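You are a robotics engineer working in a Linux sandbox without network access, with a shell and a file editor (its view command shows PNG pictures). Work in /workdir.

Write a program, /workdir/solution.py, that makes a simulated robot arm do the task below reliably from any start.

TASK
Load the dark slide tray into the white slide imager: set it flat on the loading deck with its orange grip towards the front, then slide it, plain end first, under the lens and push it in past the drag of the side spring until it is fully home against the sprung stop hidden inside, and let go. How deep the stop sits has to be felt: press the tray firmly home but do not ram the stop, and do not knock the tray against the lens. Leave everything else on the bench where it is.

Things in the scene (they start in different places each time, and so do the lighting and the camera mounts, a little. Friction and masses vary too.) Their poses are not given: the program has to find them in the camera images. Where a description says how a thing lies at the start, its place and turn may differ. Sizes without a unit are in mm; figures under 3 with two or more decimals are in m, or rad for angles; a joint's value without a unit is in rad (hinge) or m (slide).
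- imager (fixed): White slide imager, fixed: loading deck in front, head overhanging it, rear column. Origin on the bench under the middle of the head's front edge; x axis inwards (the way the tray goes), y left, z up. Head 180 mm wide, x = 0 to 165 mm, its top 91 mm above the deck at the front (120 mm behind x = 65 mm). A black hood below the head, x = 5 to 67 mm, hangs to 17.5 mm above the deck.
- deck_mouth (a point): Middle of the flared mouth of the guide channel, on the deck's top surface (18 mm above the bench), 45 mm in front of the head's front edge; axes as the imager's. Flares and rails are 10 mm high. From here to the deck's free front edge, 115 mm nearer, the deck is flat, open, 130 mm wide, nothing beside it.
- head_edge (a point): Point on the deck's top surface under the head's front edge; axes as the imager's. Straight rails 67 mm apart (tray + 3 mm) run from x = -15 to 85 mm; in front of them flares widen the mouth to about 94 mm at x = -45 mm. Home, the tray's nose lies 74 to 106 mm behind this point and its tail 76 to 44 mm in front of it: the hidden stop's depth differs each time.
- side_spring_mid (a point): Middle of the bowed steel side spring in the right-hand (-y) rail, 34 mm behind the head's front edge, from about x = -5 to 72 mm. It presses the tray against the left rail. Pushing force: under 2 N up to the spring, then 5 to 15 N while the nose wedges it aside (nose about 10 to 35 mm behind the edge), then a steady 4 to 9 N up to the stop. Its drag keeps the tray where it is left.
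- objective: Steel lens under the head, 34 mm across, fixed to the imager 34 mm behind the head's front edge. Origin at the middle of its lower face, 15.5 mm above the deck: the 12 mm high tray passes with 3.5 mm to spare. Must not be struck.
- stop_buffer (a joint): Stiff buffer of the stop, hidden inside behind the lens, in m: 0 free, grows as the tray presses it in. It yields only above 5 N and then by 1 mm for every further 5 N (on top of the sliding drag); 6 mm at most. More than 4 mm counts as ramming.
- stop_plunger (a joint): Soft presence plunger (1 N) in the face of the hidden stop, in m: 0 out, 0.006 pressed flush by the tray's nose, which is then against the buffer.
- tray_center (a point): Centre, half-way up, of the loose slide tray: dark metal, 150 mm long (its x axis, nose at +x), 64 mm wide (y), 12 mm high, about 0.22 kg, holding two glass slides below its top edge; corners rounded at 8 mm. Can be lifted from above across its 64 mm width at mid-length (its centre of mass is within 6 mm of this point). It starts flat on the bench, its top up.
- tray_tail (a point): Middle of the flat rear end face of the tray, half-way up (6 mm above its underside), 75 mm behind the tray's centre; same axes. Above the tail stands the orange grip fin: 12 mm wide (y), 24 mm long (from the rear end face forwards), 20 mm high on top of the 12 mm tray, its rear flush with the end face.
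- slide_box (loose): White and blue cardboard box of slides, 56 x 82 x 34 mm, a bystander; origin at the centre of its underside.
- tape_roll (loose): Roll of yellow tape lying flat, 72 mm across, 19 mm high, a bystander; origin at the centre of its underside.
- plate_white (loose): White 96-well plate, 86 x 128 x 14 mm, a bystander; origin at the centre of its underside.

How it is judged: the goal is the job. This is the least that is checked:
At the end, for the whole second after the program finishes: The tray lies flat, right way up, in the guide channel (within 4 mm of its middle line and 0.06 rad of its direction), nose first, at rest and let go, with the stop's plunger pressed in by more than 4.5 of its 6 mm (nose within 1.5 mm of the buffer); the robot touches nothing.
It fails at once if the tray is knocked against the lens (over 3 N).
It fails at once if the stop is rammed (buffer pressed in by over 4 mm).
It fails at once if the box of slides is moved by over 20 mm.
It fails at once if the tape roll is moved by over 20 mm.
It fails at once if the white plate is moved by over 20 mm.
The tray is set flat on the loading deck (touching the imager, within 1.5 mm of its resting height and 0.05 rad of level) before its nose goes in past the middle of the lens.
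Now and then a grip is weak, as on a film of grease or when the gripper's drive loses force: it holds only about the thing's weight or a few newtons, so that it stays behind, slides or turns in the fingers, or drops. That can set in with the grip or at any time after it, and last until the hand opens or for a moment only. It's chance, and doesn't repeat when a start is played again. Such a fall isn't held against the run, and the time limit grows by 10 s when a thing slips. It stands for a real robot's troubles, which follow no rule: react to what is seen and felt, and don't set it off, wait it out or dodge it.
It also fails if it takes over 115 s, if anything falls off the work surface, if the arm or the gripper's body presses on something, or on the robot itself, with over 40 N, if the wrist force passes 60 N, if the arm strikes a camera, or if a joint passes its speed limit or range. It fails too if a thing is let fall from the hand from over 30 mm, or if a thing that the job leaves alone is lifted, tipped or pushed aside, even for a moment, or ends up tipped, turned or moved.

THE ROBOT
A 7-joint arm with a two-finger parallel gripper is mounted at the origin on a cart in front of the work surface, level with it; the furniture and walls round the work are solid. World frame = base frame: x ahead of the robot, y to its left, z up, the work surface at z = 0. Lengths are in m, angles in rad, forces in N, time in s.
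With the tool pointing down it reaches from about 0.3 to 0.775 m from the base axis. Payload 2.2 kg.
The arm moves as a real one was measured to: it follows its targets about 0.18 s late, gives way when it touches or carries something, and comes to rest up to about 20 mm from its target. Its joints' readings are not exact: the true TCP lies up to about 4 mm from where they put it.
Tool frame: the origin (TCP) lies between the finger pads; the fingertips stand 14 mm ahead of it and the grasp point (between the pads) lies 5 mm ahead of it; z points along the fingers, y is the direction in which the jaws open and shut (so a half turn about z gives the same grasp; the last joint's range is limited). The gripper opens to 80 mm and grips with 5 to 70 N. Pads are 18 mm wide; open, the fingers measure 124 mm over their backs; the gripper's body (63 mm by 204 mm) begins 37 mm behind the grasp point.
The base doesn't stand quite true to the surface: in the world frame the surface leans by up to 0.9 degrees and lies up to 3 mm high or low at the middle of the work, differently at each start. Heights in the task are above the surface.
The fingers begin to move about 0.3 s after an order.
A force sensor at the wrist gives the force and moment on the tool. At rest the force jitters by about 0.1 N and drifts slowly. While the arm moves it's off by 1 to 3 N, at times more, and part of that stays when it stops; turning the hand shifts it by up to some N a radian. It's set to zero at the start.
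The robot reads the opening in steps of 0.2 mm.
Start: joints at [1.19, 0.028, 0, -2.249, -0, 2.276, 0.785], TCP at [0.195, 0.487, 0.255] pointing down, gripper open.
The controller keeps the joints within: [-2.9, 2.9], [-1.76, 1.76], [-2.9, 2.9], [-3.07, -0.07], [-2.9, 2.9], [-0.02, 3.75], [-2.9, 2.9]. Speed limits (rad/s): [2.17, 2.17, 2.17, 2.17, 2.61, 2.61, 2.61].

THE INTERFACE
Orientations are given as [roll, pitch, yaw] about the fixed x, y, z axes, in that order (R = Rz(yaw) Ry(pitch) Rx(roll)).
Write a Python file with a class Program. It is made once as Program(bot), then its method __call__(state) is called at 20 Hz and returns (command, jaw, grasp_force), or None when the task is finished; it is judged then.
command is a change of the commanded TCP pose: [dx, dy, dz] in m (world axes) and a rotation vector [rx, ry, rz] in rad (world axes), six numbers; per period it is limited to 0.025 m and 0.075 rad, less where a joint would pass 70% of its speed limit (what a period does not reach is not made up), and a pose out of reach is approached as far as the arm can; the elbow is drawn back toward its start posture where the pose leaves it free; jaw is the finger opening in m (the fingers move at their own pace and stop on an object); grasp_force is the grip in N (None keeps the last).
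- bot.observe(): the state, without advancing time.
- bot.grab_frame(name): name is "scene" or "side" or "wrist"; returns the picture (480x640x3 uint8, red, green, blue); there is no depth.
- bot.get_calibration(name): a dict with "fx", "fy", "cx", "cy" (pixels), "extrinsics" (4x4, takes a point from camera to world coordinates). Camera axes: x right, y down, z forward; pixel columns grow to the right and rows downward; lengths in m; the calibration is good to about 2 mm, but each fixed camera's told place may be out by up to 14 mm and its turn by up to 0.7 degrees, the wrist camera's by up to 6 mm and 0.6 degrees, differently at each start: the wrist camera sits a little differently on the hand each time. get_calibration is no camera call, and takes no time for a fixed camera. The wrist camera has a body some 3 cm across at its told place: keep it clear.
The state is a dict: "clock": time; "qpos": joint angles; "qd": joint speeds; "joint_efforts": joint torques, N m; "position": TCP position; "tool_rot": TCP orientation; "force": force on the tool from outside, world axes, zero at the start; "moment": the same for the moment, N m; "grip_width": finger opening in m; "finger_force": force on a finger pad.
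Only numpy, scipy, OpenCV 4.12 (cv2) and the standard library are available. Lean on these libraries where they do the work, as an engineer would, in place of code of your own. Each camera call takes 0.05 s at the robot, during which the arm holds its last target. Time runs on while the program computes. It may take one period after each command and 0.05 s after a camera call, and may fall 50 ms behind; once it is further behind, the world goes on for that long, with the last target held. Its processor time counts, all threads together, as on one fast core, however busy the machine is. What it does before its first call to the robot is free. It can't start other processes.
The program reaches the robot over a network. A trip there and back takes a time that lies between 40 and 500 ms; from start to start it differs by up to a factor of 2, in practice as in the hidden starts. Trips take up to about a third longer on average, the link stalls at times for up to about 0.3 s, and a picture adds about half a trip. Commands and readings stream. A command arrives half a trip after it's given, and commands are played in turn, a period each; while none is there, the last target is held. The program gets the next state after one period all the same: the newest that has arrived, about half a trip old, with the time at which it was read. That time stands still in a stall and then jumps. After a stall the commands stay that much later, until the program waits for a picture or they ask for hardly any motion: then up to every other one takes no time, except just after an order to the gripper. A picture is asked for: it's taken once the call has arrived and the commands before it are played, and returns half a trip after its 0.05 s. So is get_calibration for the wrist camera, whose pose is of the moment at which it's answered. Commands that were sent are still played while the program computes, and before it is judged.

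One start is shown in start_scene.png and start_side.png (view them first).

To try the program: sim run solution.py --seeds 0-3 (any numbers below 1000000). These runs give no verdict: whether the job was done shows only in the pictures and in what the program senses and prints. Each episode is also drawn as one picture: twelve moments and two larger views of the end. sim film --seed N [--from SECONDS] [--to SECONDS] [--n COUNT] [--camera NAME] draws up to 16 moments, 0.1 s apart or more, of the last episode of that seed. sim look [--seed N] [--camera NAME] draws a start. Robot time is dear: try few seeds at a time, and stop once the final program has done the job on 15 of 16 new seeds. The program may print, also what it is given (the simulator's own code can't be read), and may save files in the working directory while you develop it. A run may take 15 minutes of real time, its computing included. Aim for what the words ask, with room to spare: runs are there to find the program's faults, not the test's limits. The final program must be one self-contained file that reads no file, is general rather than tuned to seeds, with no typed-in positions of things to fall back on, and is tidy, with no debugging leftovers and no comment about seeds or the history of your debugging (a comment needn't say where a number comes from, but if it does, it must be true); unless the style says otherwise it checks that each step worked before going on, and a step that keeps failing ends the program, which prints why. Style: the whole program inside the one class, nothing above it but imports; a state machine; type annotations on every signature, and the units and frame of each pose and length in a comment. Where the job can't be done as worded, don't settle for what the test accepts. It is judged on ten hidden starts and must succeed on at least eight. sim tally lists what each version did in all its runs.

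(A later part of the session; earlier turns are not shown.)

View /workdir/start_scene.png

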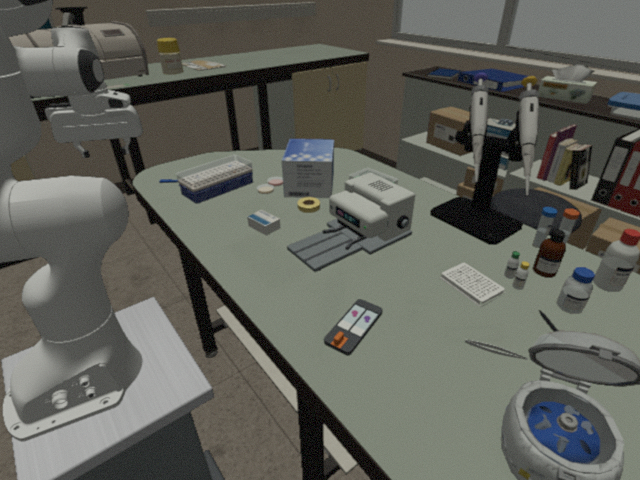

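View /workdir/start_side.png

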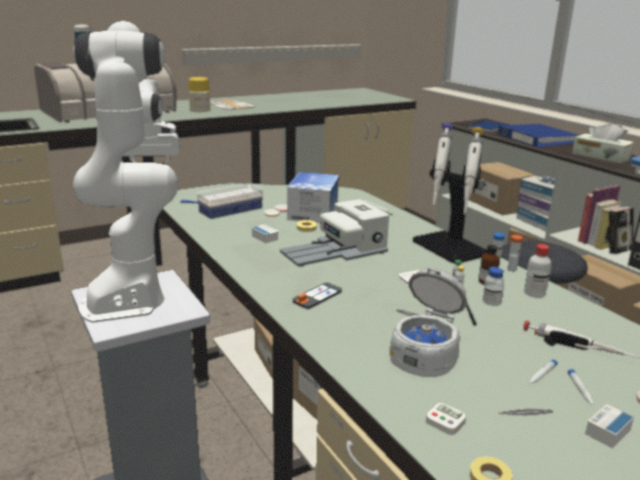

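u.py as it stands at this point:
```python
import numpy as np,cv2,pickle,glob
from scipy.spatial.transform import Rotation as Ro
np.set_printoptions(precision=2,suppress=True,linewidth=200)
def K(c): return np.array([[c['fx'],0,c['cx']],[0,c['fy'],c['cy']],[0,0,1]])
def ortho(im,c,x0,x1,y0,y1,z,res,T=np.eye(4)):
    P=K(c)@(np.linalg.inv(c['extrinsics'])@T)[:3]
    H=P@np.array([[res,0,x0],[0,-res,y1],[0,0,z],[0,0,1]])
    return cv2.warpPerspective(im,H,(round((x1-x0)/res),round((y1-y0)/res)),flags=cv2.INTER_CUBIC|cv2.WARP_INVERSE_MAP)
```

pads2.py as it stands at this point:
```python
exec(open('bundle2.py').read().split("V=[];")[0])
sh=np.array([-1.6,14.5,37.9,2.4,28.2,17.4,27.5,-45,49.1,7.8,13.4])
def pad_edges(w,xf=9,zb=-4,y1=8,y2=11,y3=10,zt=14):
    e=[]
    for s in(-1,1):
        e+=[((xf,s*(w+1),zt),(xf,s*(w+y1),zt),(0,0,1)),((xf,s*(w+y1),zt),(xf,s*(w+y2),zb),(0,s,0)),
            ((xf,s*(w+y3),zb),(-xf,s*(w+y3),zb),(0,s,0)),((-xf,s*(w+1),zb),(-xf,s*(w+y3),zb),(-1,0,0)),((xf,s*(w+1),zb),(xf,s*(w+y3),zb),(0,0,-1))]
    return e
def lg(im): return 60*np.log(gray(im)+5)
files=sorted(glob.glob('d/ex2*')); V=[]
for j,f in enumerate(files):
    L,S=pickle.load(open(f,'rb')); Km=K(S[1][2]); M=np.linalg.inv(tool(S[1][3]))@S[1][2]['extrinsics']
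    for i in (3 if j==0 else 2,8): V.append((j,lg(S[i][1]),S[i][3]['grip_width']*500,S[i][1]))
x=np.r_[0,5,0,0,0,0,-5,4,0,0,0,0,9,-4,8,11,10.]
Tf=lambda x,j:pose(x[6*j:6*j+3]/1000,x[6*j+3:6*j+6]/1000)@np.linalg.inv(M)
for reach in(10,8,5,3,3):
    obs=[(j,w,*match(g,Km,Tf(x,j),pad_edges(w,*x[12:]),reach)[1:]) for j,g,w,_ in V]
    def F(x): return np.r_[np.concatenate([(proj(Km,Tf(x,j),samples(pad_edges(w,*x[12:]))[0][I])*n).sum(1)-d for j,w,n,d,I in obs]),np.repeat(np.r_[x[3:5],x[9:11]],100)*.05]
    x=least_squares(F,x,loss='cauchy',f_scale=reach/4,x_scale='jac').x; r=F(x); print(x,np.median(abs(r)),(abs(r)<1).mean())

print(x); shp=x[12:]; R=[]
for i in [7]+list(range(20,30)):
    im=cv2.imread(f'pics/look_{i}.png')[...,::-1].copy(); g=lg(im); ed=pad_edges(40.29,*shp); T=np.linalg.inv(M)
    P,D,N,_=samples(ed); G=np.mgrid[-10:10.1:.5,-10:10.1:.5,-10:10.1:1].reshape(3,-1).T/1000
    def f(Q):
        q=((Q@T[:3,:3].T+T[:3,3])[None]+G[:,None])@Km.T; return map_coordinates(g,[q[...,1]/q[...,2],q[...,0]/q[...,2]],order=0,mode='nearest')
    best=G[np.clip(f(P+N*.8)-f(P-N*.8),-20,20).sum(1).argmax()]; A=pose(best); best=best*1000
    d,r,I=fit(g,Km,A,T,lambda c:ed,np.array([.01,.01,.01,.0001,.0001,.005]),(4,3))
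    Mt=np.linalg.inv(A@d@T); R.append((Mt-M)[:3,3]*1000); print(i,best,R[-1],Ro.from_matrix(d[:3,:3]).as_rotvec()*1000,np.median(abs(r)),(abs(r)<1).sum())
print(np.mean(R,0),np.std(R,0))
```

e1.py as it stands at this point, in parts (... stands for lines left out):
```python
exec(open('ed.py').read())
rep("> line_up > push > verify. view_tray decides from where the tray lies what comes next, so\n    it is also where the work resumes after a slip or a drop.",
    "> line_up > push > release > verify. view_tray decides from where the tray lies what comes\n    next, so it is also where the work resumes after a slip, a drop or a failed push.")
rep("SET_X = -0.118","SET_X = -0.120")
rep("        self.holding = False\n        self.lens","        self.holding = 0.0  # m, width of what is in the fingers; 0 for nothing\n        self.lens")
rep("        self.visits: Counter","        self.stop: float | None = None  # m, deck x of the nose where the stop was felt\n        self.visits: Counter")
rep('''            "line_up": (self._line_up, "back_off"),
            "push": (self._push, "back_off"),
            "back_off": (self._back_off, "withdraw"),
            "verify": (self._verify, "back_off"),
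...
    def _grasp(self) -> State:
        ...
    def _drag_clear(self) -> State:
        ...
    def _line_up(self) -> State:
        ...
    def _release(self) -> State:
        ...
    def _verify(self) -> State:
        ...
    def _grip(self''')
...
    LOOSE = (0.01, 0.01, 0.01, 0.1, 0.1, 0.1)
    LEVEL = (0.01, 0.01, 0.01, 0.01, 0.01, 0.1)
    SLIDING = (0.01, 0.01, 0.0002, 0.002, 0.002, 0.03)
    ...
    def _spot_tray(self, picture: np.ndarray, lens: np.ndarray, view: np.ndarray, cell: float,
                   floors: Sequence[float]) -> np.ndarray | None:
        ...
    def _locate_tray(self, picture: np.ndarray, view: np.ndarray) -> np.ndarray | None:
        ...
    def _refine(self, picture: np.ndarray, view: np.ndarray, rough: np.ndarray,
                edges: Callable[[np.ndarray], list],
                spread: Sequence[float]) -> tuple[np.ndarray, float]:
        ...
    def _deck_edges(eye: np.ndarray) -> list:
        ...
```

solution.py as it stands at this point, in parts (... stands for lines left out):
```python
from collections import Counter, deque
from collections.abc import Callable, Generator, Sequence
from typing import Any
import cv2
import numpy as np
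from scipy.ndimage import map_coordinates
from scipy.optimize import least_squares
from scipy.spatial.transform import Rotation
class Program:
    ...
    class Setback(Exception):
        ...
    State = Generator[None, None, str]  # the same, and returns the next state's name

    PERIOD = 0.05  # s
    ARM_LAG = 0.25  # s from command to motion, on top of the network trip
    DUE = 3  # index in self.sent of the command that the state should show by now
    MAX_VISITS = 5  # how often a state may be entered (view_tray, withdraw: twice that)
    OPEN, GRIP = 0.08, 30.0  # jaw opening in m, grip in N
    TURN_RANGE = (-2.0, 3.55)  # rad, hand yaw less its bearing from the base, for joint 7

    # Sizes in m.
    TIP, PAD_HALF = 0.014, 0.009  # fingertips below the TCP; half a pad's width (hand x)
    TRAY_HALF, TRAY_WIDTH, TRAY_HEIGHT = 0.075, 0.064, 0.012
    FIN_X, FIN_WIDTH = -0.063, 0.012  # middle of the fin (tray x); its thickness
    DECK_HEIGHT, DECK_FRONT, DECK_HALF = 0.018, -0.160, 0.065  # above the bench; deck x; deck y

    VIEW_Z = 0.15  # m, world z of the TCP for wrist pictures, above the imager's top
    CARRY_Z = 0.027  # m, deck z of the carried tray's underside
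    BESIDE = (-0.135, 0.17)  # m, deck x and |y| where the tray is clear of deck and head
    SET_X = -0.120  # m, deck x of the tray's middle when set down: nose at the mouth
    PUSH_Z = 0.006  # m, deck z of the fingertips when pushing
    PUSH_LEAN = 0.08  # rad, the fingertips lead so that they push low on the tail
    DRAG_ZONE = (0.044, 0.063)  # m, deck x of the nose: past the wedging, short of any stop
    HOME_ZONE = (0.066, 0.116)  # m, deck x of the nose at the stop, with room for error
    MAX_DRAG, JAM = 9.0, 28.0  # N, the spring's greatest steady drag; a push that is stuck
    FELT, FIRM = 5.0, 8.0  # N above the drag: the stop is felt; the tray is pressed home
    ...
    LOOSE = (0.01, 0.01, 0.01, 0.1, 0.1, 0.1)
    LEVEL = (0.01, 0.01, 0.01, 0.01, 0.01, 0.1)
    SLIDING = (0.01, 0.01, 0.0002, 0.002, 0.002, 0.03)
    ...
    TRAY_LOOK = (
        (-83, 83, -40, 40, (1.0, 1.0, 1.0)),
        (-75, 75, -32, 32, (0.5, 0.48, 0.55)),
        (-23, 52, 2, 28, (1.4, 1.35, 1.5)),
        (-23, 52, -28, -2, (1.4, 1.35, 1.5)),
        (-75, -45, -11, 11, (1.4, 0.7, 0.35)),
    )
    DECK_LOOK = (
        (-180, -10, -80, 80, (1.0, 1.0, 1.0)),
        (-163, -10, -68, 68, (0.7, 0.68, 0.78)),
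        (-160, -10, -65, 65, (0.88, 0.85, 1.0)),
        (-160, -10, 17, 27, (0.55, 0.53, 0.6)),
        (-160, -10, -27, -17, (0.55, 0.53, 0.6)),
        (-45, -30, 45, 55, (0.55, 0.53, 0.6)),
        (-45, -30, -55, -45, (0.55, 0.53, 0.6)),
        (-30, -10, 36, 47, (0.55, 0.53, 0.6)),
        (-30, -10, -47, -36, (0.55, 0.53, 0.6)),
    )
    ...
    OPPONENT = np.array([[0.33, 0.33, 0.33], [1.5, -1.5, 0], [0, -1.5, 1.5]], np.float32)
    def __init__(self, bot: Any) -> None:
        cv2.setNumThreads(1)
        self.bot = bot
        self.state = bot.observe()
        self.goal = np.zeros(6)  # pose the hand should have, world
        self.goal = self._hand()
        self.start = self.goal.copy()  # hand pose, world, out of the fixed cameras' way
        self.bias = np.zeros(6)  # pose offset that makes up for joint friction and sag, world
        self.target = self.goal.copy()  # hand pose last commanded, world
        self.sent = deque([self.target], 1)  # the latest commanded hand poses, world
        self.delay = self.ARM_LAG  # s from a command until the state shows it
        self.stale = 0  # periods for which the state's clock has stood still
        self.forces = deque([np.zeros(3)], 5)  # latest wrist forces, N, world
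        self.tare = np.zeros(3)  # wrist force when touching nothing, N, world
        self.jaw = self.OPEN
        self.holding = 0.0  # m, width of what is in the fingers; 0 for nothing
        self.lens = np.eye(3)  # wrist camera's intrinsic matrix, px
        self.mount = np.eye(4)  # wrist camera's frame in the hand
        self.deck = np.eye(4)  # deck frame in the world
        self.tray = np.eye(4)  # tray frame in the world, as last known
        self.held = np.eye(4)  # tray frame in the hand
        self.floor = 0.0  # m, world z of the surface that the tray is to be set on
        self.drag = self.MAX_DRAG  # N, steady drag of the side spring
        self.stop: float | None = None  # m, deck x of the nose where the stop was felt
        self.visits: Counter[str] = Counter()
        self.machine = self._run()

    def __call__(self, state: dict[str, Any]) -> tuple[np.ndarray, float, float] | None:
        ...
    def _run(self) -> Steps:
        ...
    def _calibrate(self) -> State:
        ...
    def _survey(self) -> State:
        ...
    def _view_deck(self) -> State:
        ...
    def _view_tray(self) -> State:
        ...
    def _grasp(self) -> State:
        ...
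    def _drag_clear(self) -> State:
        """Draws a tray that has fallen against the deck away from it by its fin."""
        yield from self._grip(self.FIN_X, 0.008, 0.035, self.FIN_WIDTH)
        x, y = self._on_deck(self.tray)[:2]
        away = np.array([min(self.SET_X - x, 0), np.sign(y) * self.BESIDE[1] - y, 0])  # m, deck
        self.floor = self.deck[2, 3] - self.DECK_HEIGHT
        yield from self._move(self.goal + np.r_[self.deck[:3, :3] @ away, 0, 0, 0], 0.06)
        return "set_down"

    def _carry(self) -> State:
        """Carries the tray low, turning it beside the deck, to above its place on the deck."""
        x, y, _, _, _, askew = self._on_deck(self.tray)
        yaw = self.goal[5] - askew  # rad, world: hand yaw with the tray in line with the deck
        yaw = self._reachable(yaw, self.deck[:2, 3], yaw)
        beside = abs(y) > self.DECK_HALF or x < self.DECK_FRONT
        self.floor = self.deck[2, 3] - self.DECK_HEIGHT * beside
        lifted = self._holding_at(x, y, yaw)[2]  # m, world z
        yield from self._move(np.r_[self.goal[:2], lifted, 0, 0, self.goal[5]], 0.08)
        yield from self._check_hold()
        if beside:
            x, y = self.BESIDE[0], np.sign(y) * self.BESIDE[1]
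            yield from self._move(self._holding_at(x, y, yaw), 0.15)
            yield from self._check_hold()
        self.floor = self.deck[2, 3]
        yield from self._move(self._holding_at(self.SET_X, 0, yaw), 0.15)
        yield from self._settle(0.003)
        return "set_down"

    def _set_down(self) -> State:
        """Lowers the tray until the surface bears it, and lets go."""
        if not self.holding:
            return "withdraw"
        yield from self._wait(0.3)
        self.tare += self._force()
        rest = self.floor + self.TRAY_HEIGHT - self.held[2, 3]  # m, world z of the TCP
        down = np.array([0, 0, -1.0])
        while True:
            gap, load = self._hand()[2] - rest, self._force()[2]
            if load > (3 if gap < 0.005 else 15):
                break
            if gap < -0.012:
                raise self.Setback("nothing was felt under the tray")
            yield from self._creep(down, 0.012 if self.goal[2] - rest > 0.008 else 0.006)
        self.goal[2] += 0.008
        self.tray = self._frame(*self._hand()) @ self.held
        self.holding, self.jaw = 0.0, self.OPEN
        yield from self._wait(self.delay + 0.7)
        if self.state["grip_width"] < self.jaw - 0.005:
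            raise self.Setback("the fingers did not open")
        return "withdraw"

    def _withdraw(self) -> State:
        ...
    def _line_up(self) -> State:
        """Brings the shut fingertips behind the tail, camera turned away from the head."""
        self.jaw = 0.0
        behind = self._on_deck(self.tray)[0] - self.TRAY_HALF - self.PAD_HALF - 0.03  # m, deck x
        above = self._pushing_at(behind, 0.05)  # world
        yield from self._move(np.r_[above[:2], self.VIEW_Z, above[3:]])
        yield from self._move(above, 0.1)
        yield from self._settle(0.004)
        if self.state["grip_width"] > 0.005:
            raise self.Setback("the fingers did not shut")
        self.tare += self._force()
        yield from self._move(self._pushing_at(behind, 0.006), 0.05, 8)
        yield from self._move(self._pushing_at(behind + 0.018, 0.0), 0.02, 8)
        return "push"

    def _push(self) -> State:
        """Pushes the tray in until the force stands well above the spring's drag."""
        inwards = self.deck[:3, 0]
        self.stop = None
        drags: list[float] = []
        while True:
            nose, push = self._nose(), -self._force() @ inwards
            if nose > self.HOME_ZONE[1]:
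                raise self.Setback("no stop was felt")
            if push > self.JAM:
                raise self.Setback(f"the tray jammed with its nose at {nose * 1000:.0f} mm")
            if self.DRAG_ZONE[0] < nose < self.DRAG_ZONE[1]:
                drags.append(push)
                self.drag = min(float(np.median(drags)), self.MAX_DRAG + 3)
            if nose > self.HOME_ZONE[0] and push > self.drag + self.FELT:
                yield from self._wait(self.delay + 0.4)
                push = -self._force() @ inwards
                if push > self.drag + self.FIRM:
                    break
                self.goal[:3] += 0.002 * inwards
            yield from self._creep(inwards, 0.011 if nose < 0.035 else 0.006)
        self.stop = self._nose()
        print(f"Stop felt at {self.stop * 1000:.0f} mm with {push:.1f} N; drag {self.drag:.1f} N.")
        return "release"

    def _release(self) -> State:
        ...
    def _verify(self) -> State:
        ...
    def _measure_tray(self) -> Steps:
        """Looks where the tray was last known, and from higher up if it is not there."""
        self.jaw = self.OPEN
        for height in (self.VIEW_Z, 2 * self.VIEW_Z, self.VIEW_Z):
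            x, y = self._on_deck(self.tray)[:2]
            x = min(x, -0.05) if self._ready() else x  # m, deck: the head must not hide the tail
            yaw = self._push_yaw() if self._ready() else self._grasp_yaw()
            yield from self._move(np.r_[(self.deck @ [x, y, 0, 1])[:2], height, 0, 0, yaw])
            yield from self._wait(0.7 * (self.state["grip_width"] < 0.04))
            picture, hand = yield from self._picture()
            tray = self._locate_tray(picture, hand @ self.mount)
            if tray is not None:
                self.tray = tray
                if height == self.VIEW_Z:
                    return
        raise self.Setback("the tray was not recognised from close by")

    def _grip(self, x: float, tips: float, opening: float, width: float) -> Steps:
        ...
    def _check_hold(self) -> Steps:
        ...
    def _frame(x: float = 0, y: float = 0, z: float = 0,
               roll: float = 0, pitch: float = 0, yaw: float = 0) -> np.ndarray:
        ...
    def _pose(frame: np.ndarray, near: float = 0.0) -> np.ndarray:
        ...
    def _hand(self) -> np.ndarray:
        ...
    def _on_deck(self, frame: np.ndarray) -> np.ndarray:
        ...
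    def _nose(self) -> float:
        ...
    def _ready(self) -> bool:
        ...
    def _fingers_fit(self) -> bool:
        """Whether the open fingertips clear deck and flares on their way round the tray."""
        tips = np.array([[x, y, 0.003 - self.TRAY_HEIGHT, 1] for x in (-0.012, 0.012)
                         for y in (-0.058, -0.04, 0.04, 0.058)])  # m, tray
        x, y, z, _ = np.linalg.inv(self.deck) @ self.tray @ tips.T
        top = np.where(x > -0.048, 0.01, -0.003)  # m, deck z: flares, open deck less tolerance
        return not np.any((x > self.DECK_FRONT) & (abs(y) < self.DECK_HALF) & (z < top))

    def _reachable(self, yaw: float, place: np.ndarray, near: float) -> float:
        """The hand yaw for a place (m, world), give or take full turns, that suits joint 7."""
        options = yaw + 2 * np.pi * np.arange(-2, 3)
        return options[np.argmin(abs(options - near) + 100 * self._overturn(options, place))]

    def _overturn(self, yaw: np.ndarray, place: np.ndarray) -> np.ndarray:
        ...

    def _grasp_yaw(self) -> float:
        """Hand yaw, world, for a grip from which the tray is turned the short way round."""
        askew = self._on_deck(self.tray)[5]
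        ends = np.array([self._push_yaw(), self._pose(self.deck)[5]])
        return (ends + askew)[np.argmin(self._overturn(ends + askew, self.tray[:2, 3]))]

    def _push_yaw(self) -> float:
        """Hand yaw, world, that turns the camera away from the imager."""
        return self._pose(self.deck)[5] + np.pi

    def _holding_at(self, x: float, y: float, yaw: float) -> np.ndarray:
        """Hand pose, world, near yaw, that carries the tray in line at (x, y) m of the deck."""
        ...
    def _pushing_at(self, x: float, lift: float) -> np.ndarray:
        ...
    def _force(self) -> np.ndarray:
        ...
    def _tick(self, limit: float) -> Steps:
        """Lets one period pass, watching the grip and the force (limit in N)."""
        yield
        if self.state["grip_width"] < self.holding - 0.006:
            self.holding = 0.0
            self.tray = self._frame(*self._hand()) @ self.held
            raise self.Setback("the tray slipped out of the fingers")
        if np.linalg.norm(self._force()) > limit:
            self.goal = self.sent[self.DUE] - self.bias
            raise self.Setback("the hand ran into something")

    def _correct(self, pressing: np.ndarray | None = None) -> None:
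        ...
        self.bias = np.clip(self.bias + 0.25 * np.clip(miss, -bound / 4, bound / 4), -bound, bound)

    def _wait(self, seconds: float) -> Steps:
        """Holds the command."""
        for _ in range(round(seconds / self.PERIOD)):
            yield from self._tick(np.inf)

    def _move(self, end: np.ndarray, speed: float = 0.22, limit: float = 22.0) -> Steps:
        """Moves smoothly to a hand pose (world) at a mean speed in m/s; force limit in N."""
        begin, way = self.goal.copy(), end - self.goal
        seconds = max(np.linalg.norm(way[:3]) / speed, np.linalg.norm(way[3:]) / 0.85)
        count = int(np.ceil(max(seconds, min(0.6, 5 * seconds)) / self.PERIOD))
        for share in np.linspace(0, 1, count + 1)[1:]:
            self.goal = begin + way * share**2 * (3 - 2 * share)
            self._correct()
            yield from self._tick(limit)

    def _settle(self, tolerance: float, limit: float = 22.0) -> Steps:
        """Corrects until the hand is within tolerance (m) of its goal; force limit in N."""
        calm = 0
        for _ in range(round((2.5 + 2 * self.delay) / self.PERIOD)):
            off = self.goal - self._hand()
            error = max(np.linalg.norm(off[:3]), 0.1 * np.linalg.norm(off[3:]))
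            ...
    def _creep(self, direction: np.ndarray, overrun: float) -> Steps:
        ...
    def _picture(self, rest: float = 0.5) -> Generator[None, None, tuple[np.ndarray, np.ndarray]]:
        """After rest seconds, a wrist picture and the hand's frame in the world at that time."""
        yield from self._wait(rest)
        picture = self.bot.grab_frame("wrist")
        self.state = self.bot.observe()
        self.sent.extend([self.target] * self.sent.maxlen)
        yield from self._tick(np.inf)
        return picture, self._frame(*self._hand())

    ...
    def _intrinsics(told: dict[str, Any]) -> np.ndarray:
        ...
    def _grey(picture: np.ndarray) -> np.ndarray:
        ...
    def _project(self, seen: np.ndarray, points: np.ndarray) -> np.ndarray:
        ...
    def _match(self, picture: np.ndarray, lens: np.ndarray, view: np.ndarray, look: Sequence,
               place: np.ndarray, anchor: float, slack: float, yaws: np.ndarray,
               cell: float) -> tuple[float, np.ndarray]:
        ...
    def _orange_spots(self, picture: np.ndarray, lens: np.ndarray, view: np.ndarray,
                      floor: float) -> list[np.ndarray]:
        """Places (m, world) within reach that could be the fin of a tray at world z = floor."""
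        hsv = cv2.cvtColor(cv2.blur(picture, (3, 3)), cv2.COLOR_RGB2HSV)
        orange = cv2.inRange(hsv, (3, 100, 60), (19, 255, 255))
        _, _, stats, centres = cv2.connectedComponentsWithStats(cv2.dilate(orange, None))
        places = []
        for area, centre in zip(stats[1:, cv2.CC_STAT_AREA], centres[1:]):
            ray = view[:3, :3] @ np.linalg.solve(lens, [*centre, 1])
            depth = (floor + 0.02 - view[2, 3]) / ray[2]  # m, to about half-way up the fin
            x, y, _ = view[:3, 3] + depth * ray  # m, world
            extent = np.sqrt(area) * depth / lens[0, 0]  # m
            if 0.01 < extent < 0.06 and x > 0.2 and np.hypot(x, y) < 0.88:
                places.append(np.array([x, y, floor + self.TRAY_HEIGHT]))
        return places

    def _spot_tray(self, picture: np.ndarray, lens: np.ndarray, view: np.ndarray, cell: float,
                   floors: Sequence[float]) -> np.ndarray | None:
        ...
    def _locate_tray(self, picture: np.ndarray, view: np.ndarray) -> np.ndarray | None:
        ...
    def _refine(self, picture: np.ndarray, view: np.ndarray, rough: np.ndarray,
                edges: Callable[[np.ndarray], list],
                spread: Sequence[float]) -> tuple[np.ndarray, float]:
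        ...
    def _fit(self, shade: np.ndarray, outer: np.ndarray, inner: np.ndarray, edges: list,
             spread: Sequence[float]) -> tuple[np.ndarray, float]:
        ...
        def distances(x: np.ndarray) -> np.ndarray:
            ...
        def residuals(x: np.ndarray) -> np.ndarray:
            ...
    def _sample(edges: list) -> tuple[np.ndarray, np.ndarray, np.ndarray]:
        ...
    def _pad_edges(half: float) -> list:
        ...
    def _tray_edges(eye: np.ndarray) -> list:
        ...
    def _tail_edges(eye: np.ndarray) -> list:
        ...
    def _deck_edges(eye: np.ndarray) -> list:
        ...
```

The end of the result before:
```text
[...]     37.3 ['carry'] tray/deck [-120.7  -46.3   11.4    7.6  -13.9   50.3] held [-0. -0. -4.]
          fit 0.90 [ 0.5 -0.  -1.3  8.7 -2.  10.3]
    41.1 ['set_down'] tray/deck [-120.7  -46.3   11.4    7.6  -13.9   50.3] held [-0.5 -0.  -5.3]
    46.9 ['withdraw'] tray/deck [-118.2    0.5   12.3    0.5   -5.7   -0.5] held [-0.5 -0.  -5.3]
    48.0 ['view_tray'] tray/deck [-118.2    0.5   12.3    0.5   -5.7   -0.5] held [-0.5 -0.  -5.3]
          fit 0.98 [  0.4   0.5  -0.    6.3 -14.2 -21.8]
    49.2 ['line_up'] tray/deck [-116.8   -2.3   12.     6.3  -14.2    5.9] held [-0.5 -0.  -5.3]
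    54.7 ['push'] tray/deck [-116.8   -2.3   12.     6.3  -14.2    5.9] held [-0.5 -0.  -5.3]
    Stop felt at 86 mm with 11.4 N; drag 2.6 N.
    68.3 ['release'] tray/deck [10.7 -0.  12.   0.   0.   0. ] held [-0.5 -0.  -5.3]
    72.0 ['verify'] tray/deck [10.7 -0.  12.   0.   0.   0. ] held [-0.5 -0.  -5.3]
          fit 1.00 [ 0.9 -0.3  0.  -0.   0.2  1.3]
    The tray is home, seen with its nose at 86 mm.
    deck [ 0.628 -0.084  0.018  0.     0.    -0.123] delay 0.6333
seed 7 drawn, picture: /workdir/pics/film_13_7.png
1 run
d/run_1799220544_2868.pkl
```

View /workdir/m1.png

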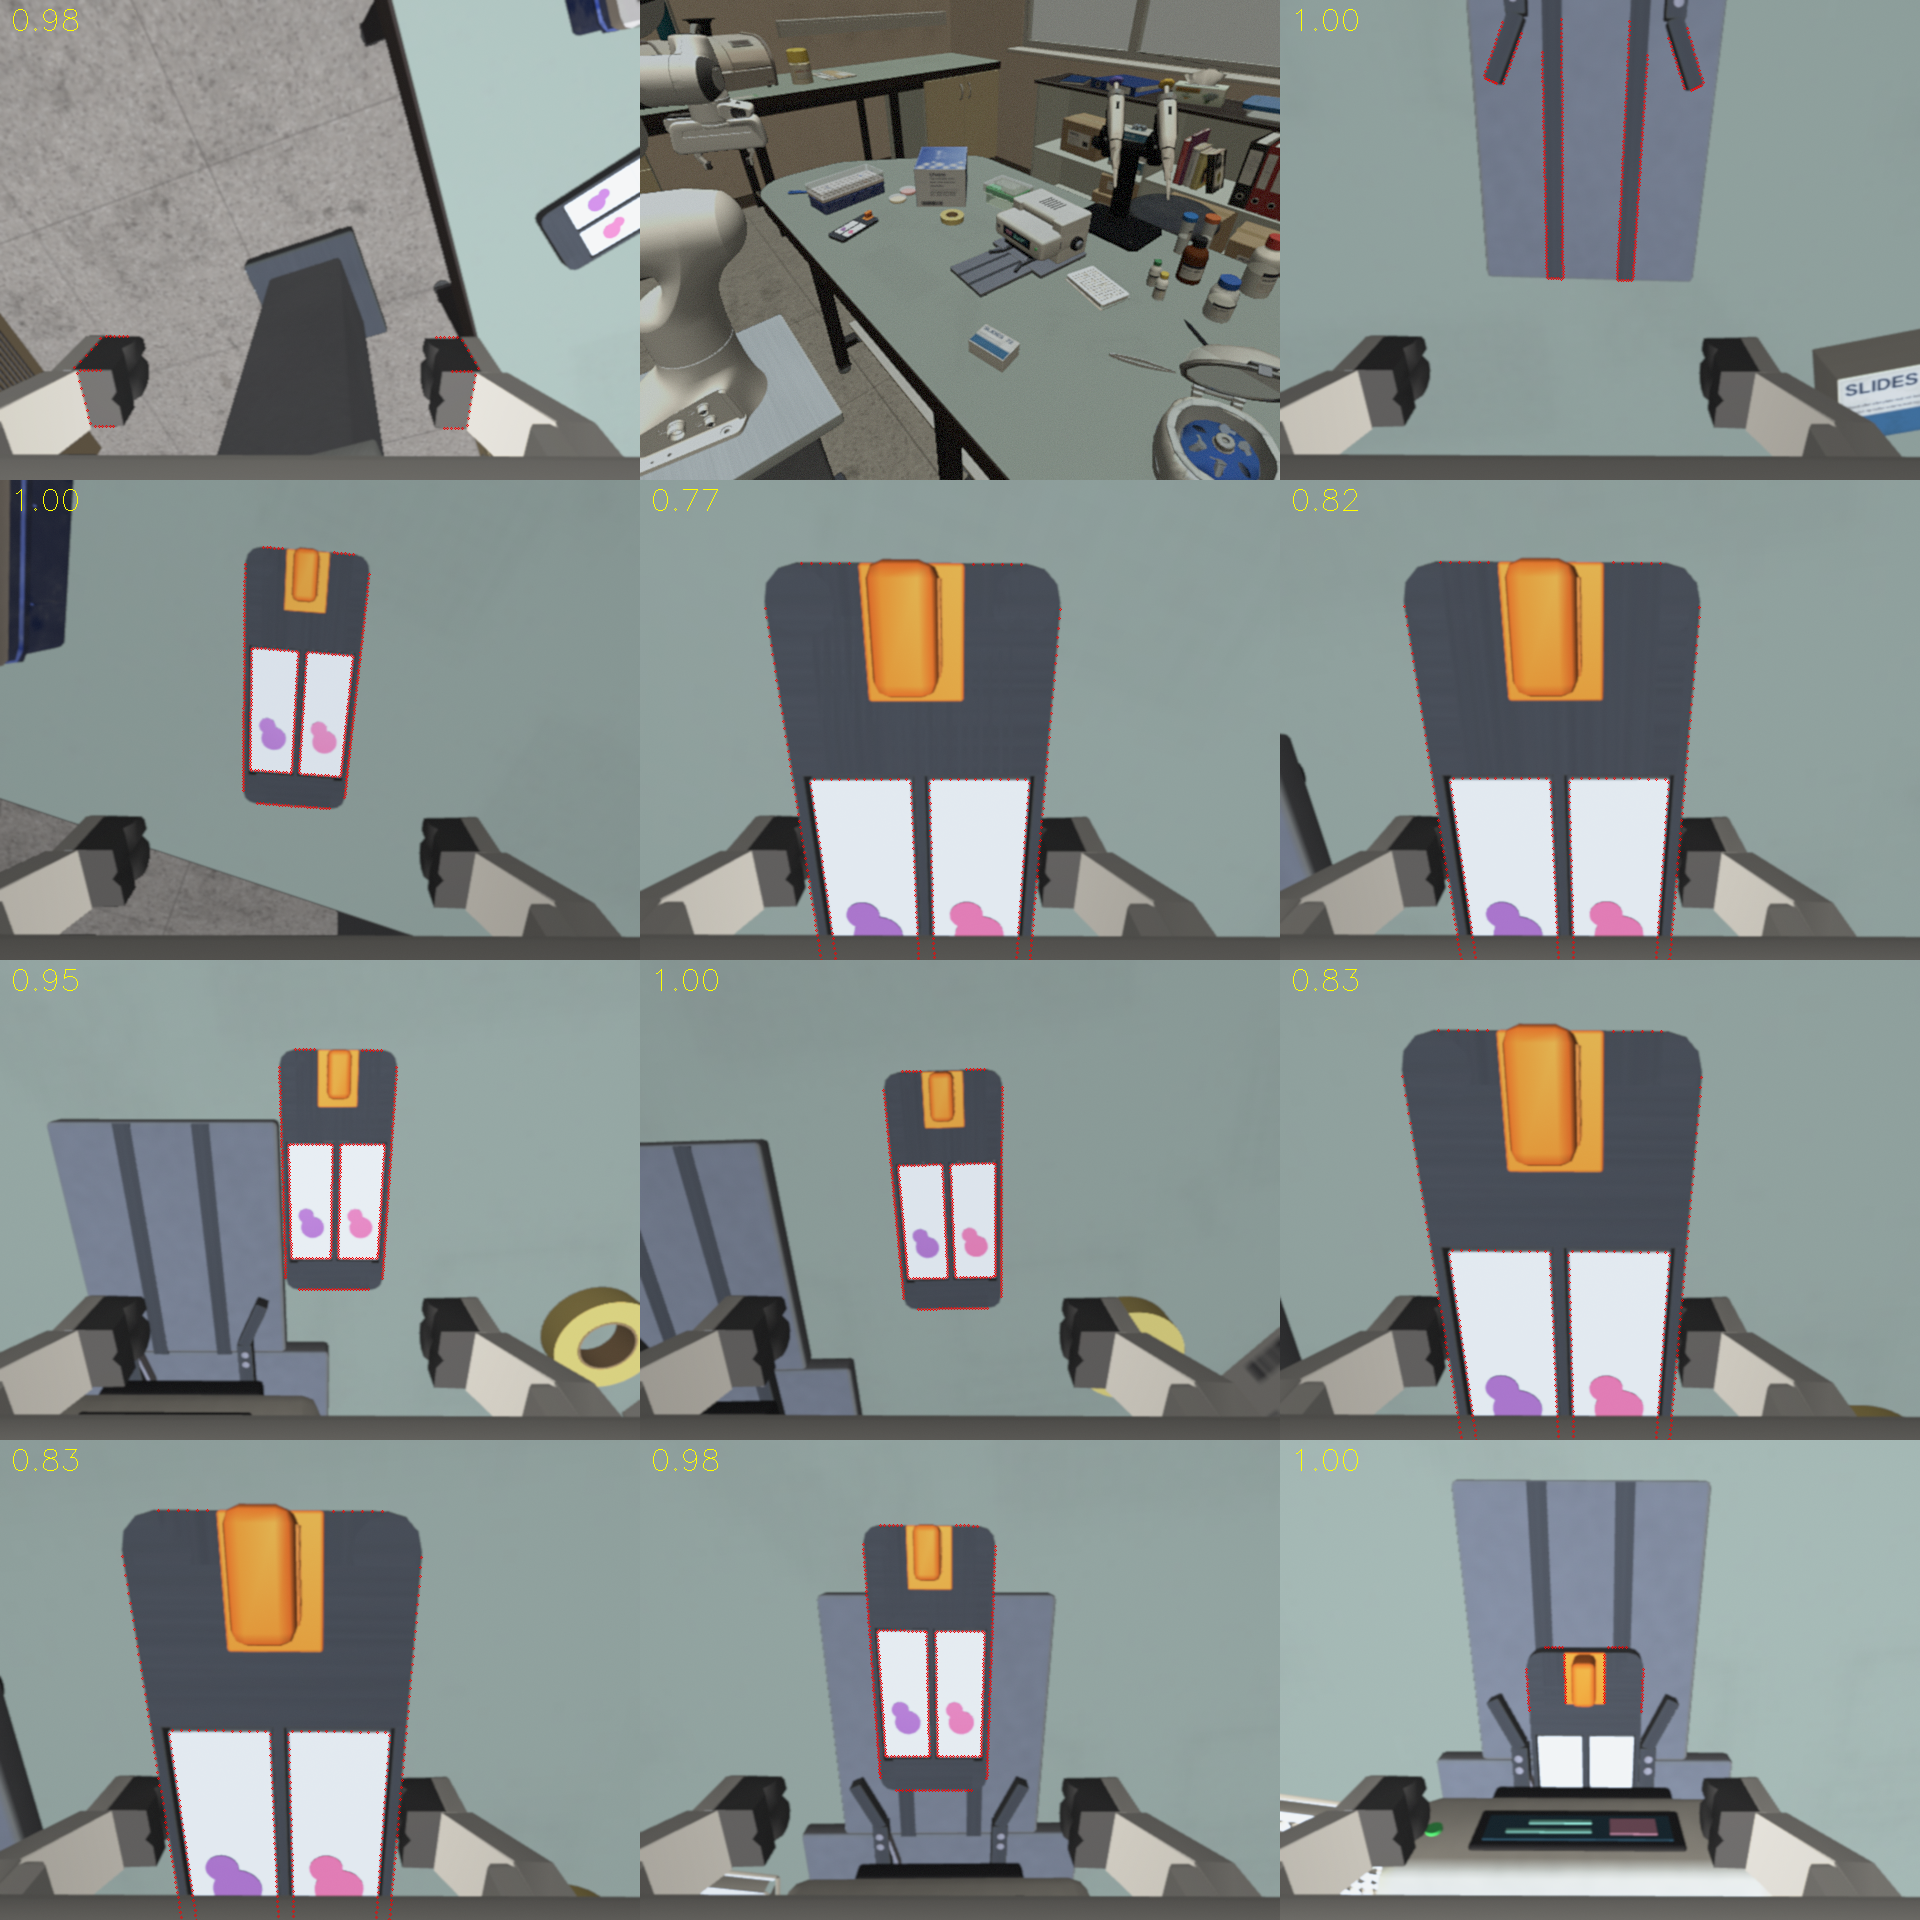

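```bash
cd /workdir; cat > e4.py <<'E'
exec(open('ed.py').read())
rep("(3, 100, 60), (19, 255, 255)","(3, 90, 60), (23, 255, 255)")
rep("TURN_RANGE = (-2.0, 3.55)","TURN_RANGE = (-2.02, 3.59)")
rep('''        self.holding, self.jaw = 0.0, self.OPEN
        yield from self._wait(self.delay + 0.7)
        if self.state["grip_width"] < self.jaw - 0.005:''','''        width, self.holding, self.jaw = self.holding, 0.0, self.OPEN
        yield from self._wait(self.delay + 0.7)
        if self.state["grip_width"] < width + 0.008:''')
block("        x, y = self._on_deck(self.tray)[:2]\n        away","        return \"set_down\"",'''        x, y = self._on_deck(self.tray)[:2]
        side = np.sign(y) if abs(y) > self.DECK_HALF else self.side
        self.floor = self.deck[2, 3] - self.DECK_HEIGHT
        for way in ([min(self.BESIDE[0] - x, 0), 0, 0], [0, side * self.BESIDE[1] - y, 0]):  # deck
            yield from self._move(self.goal + np.r_[self.deck[:3, :3] @ way, 0, 0, 0], 0.06)
''')
rep("        self.drag = self.MAX_DRAG","        self.side = 1.0  # sign of deck y on the side that the tray was brought from\n        self.drag = self.MAX_DRAG")
rep('''            x, y = self.BESIDE[0], np.sign(y) * self.BESIDE[1]
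''','''            self.side = np.sign(y)
            x, y = self.BESIDE[0], self.side * self.BESIDE[1]
''')
rep("        yaw = self._reachable(yaw, self.deck[:2, 3], yaw)\n","")
block("    def _reachable","    def _push_yaw",'''    def _turnable(self, yaw: float | np.ndarray, place: np.ndarray) -> float | np.ndarray:
        """The hand yaw nearest to yaw (rad, world) that joint 7 allows at a place (m, world)."""
        return np.clip(yaw, *np.add(self.TURN_RANGE, np.arctan2(place[1], place[0])))

    def _grasp_yaw(self) -> float:
        """Hand yaw, world, for a grip from which the tray is turned the short way round.

        The camera points to the tail, as for pushing, unless joint 7 does better the other way.
        """
        ends = np.array([self._push_yaw(), self._pose(self.deck)[5]])
        begins = ends + self._on_deck(self.tray)[5]
        short_here = abs(begins - self._turnable(begins, self.tray[:3, 3]))
        short_there = abs(ends - self._turnable(ends, self.deck @ [self.SET_X, 0, 0, 1]))
        return begins[np.argmin(100 * short_here + short_there)]

''')
rep('''(limit in N)."""
        yield
''','''(limit in N)."""
        self.goal[5] = self._turnable(self.goal[5], self.goal)
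        yield
''')
rep("            yield from self._creep(inwards, 0.011","            self.goal[5] = self._push_yaw()\n            yield from self._creep(inwards, 0.011")
rep("        yield from self._tick(np.inf)\n        return picture","        yield from self._tick(np.inf)\n        self.tare = np.asarray(self.state[\"force\"]).copy()\n        return picture")
s=s.replace("limit: float = 22.0","limit: float = 25.0")
open('solution.py','w').write(s)
E
python e4.py; cat > t2.py <<'E'
from u import *
import os
from solution import Program as P
L,S=pickle.load(open(sorted(glob.glob('d/ex1*'))[0],'rb')); c=S[0][2]
o=P.__new__(P); cv2.setNumThreads(1)
for i in list(range(1,7))+list(range(8,20)):
    im=cv2.imread(f'pics/look_{i}.png')[...,::-1].copy()
    r=[(o._match(im,K(c),c['extrinsics'],P.TRAY_LOOK,p,P.FIN_X,.03,np.arange(0,6.28,.1),.004)[0],p[:2]) for p in o._orange_spots(im,K(c),c['extrinsics'],0)]
    print(i,[('%.2f'%a,np.round(p,2).tolist()) for a,p in sorted(r,key=lambda t:-t[0])])
I=[]
for f in sorted(glob.glob('d/run_*')):
    R=pickle.load(open(f,'rb')); q=np.array([l[1]['qpos'] for l in R['log']]); h=np.array([l[4] for l in R['log']])
    pred=.785+np.arctan2(h[:,1],h[:,0])-h[:,5]; print(q.min(0),q.max(0),'q7 model err',np.abs(pred-q[:,6]).max().round(3))
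    if R['fits'][0][3]<.93: I.append(R['pics'][0][1][300:])
cv2.imwrite('m.png',np.vstack(I)[...,::-1])
E
python t2.py
```

View /workdir/m.png

```text
1 [('0.64', [0.39, 0.29]), ('0.41', [0.75, 0.26])]
2 [('0.75', [0.53, -0.2])]
3 [('0.68', [0.51, 0.36]), ('0.50', [0.72, 0.3]), ('0.47', [0.69, 0.26])]
4 [('0.66', [0.5, 0.18])]
5 [('0.77', [0.35, -0.28]), ('0.45', [0.73, 0.28]), ('0.42', [0.68, 0.23])]
6 [('0.72', [0.45, 0.36]), ('0.40', [0.64, 0.2]), ('0.40', [0.62, 0.16])]
8 [('0.79', [0.54, 0.34]), ('0.39', [0.73, 0.21])]
9 [('0.75', [0.53, -0.34]), ('0.40', [0.68, 0.21])]
10 [('0.78', [0.37, 0.29]), ('0.43', [0.68, 0.24]), ('0.43', [0.64, 0.21]), ('0.43', [0.66, 0.26])]
11 [('0.69', [0.5, 0.36]), ('0.39', [0.73, 0.18]), ('0.39', [0.71, 0.19]), ('0.39', [0.75, 0.23])]
12 [('0.79', [0.38, -0.35]), ('0.35', [0.68, 0.25]), ('0.35', [0.65, 0.22])]
13 [('0.74', [0.48, -0.26]), ('0.36', [0.68, 0.21])]
14 [('0.79', [0.38, -0.23])]
15 [('0.75', [0.53, -0.2]), ('0.52', [0.74, 0.29])]
16 [('0.74', [0.51, -0.25]), ('0.53', [0.65, 0.25])]
17 [('0.82', [0.63, -0.27]), ('0.56', [0.69, 0.26])]
18 [('0.75', [0.39, -0.33])]
19 [('0.74', [0.42, -0.18]), ('0.50', [0.7, 0.18]), ('0.49', [0.74, 0.21])]
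[ 0.01 -0.1  -0.37 -2.68 -0.11  2.28 -2.27] [ 1.19  0.63  0.26 -2.04  0.13  3.04  0.92] q7 model err 0.216
[ 0.02 -0.06 -0.34 -2.76 -0.23  2.28 -1.99] [ 1.19  0.74  0.16 -1.85  0.22  3.06  1.27] q7 model err 0.317
[-0.34 -0.14 -0.38 -2.94 -0.06  2.28 -2.76] [ 1.19  0.57  0.07 -2.22  0.29  3.16  0.8 ] q7 model err 0.367
[-0.22 -0.15 -0.4  -2.63 -0.26  2.28 -2.3 ] [ 1.19  0.65  0.27 -1.94  0.14  3.01  1.25] q7 model err 0.326
[ 0.02 -0.29 -0.41 -3.03 -0.15  2.28 -2.31] [ 1.19  0.53  0.05 -2.25  0.26  3.25  1.  ] q7 model err 0.287
[-0.25 -0.16 -0.41 -2.73 -0.2   2.28 -2.42] [ 1.19  0.71  0.24 -1.85  0.13  3.05  0.79] q7 model err 0.393
[-0.53 -0.12 -0.37 -2.76 -0.14  2.28 -2.74] [ 1.19  0.57  0.17 -2.12  0.11  3.05  1.03] q7 model err 0.146
[-0.09 -0.15 -0.4  -2.63 -0.26  2.28 -2.32] [ 1.19  0.67  0.27 -1.94  0.14  3.01  1.25] q7 model err 0.331
[-0.52 -0.23 -0.43 -2.79 -0.11  2.28 -2.49] [ 1.19  0.69  0.14 -1.98  0.27  3.09  0.82] q7 model err 0.372
```

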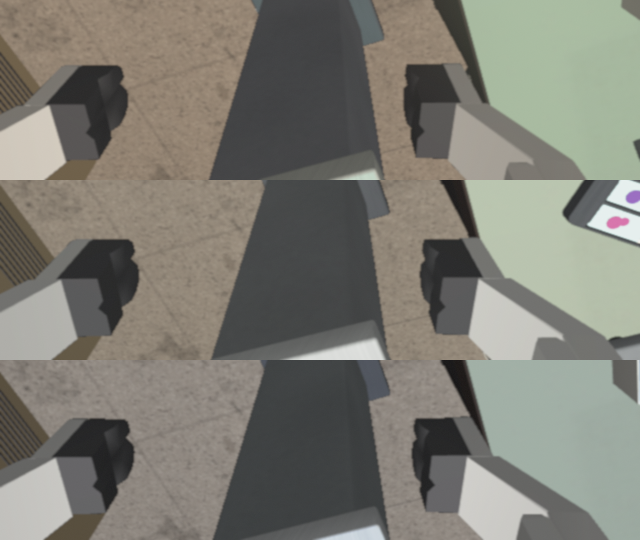

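```bash
cd /workdir; cat > e5.py <<'E'
exec(open('ed.py').read())
rep("(3, 90, 60), (23, 255, 255)","(3, 100, 60), (20, 255, 255)")
rep("SET_X = -0.120","SET_X = -0.118")
block("        behind = self._on_deck(self.tray)[0] - self.TRAY_HALF - self.PAD_HALF - 0.03","        yield from self._settle(0.004)",'''        behind = self._on_deck(self.tray)[0] - self.TRAY_HALF - self.PAD_HALF - 0.025  # m, deck x
        above = self._pushing_at(behind, 0.045)  # world
        above[4] = 0.0  # upright for now: leaning at this height folds the elbow to its limit
        yield from self._move(np.r_[self.goal[:3], above[3:]])
        yield from self._move(above, 0.09)
''')
rep("self._pushing_at(behind + 0.018, 0.0)","self._pushing_at(behind + 0.016, 0.0)")
open('solution.py','w').write(s)
E
python e5.py; python t2.py | head -18; python - <<'E'
from u import *
for f in sorted(glob.glob('d/run_*')):
    R=pickle.load(open(f,'rb')); q=np.array([l[1]['qpos'] for l in R['log']]); h=np.array([l[4] for l in R['log']]); n=np.array([l[0] for l in R['log']])
    pred=.785+np.arctan2(h[:,1],h[:,0])-h[:,5]; e=q[:,6]-pred
    print({k:(round(e[(n==k)&(pred<-2)].min(),2),round(e[(n==k)&(pred<-2)].max(),2)) for k in ('view_tray','grasp','carry','line_up','push') if ((n==k)&(pred<-2)).any()}.__repr__().replace('np.float64',''), q[q[:,6].argmin()])
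E
```

```text
1 [('0.64', [0.39, 0.3])]
2 [('0.76', [0.53, -0.2])]
3 [('0.68', [0.51, 0.36])]
4 [('0.66', [0.5, 0.18])]
5 [('0.77', [0.35, -0.28])]
6 [('0.73', [0.45, 0.36]), ('0.40', [0.64, 0.2])]
8 [('0.78', [0.54, 0.34])]
9 [('0.75', [0.53, -0.34])]
10 [('0.78', [0.37, 0.29])]
11 [('0.69', [0.5, 0.36]), ('0.39', [0.75, 0.23])]
12 [('0.79', [0.38, -0.35])]
13 [('0.74', [0.48, -0.26]), ('0.36', [0.68, 0.21])]
14 [('0.79', [0.38, -0.23])]
15 [('0.75', [0.53, -0.2]), ('0.52', [0.74, 0.29])]
16 [('0.74', [0.51, -0.25])]
17 [('0.81', [0.63, -0.27]), ('0.56', [0.69, 0.26])]
18 [('0.74', [0.39, -0.33])]
19 [('0.74', [0.42, -0.18]), ('0.49', [0.74, 0.21])]
{'view_tray': ((-0.03), (0.09)), 'grasp': ((0.05), (0.09)), 'carry': ((-0.1), (0.05)), 'line_up': ((-0.02), (0.1)), 'push': ((0.02), (0.07))} [ 0.6   0.46  0.   -2.27 -0.01  2.72 -2.27]
{'push': ((0.04), (0.07))} [ 0.19  0.29 -0.04 -2.18 -0.02  2.48 -1.99]
{'view_tray': ((-0.01), (0.02)), 'grasp': ((0.0), (0.03)), 'carry': ((-0.07), (0.03)), 'line_up': ((-0.04), (0.01)), 'push': ((-0.0), (-0.0))} [-0.33  0.25 -0.02 -2.27 -0.    2.52 -2.76]
{'view_tray': ((0.02), (0.02)), 'carry': ((0.09), (0.18)), 'line_up': ((0.01), (0.02)), 'push': ((0.01), (0.01))} [-0.07  0.35  0.01 -2.1  -0.01  2.48 -2.3 ]
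{'view_tray': ((0.01), (0.01)), 'line_up': ((0.01), (0.07)), 'push': ((0.03), (0.08))} [ 0.03  0.13  0.   -2.45 -0.01  2.59 -2.31]
{'view_tray': ((0.02), (0.02)), 'carry': ((0.07), (0.39)), 'line_up': ((-0.02), (0.02)), 'push': ((-0.02), (-0.01))} [-0.12  0.26  0.01 -2.69  0.02  3.02 -2.42]
{'view_tray': ((-0.03), (0.05)), 'grasp': ((-0.03), (-0.03)), 'line_up': ((0.04), (0.12)), 'push': ((0.02), (0.12))} [-0.48  0.19 -0.08 -2.37  0.04  2.55 -2.74]
{'view_tray': ((-0.02), (0.04)), 'grasp': ((-0.01), (0.01)), 'carry': ((-0.01), (0.18)), 'line_up': ((-0.02), (0.02)), 'push': ((0.01), (0.02))} [-0.04  0.51 -0.02 -2.15  0.02  2.66 -2.32]
{'view_tray': ((0.01), (0.05)), 'grasp': ((-0.0), (0.04)), 'carry': ((-0.02), (0.02)), 'line_up': ((-0.01), (0.01)), 'push': ((-0.01), (-0.01))} [-0.26  0.45  0.03 -2.32 -0.03  2.79 -2.49]
```

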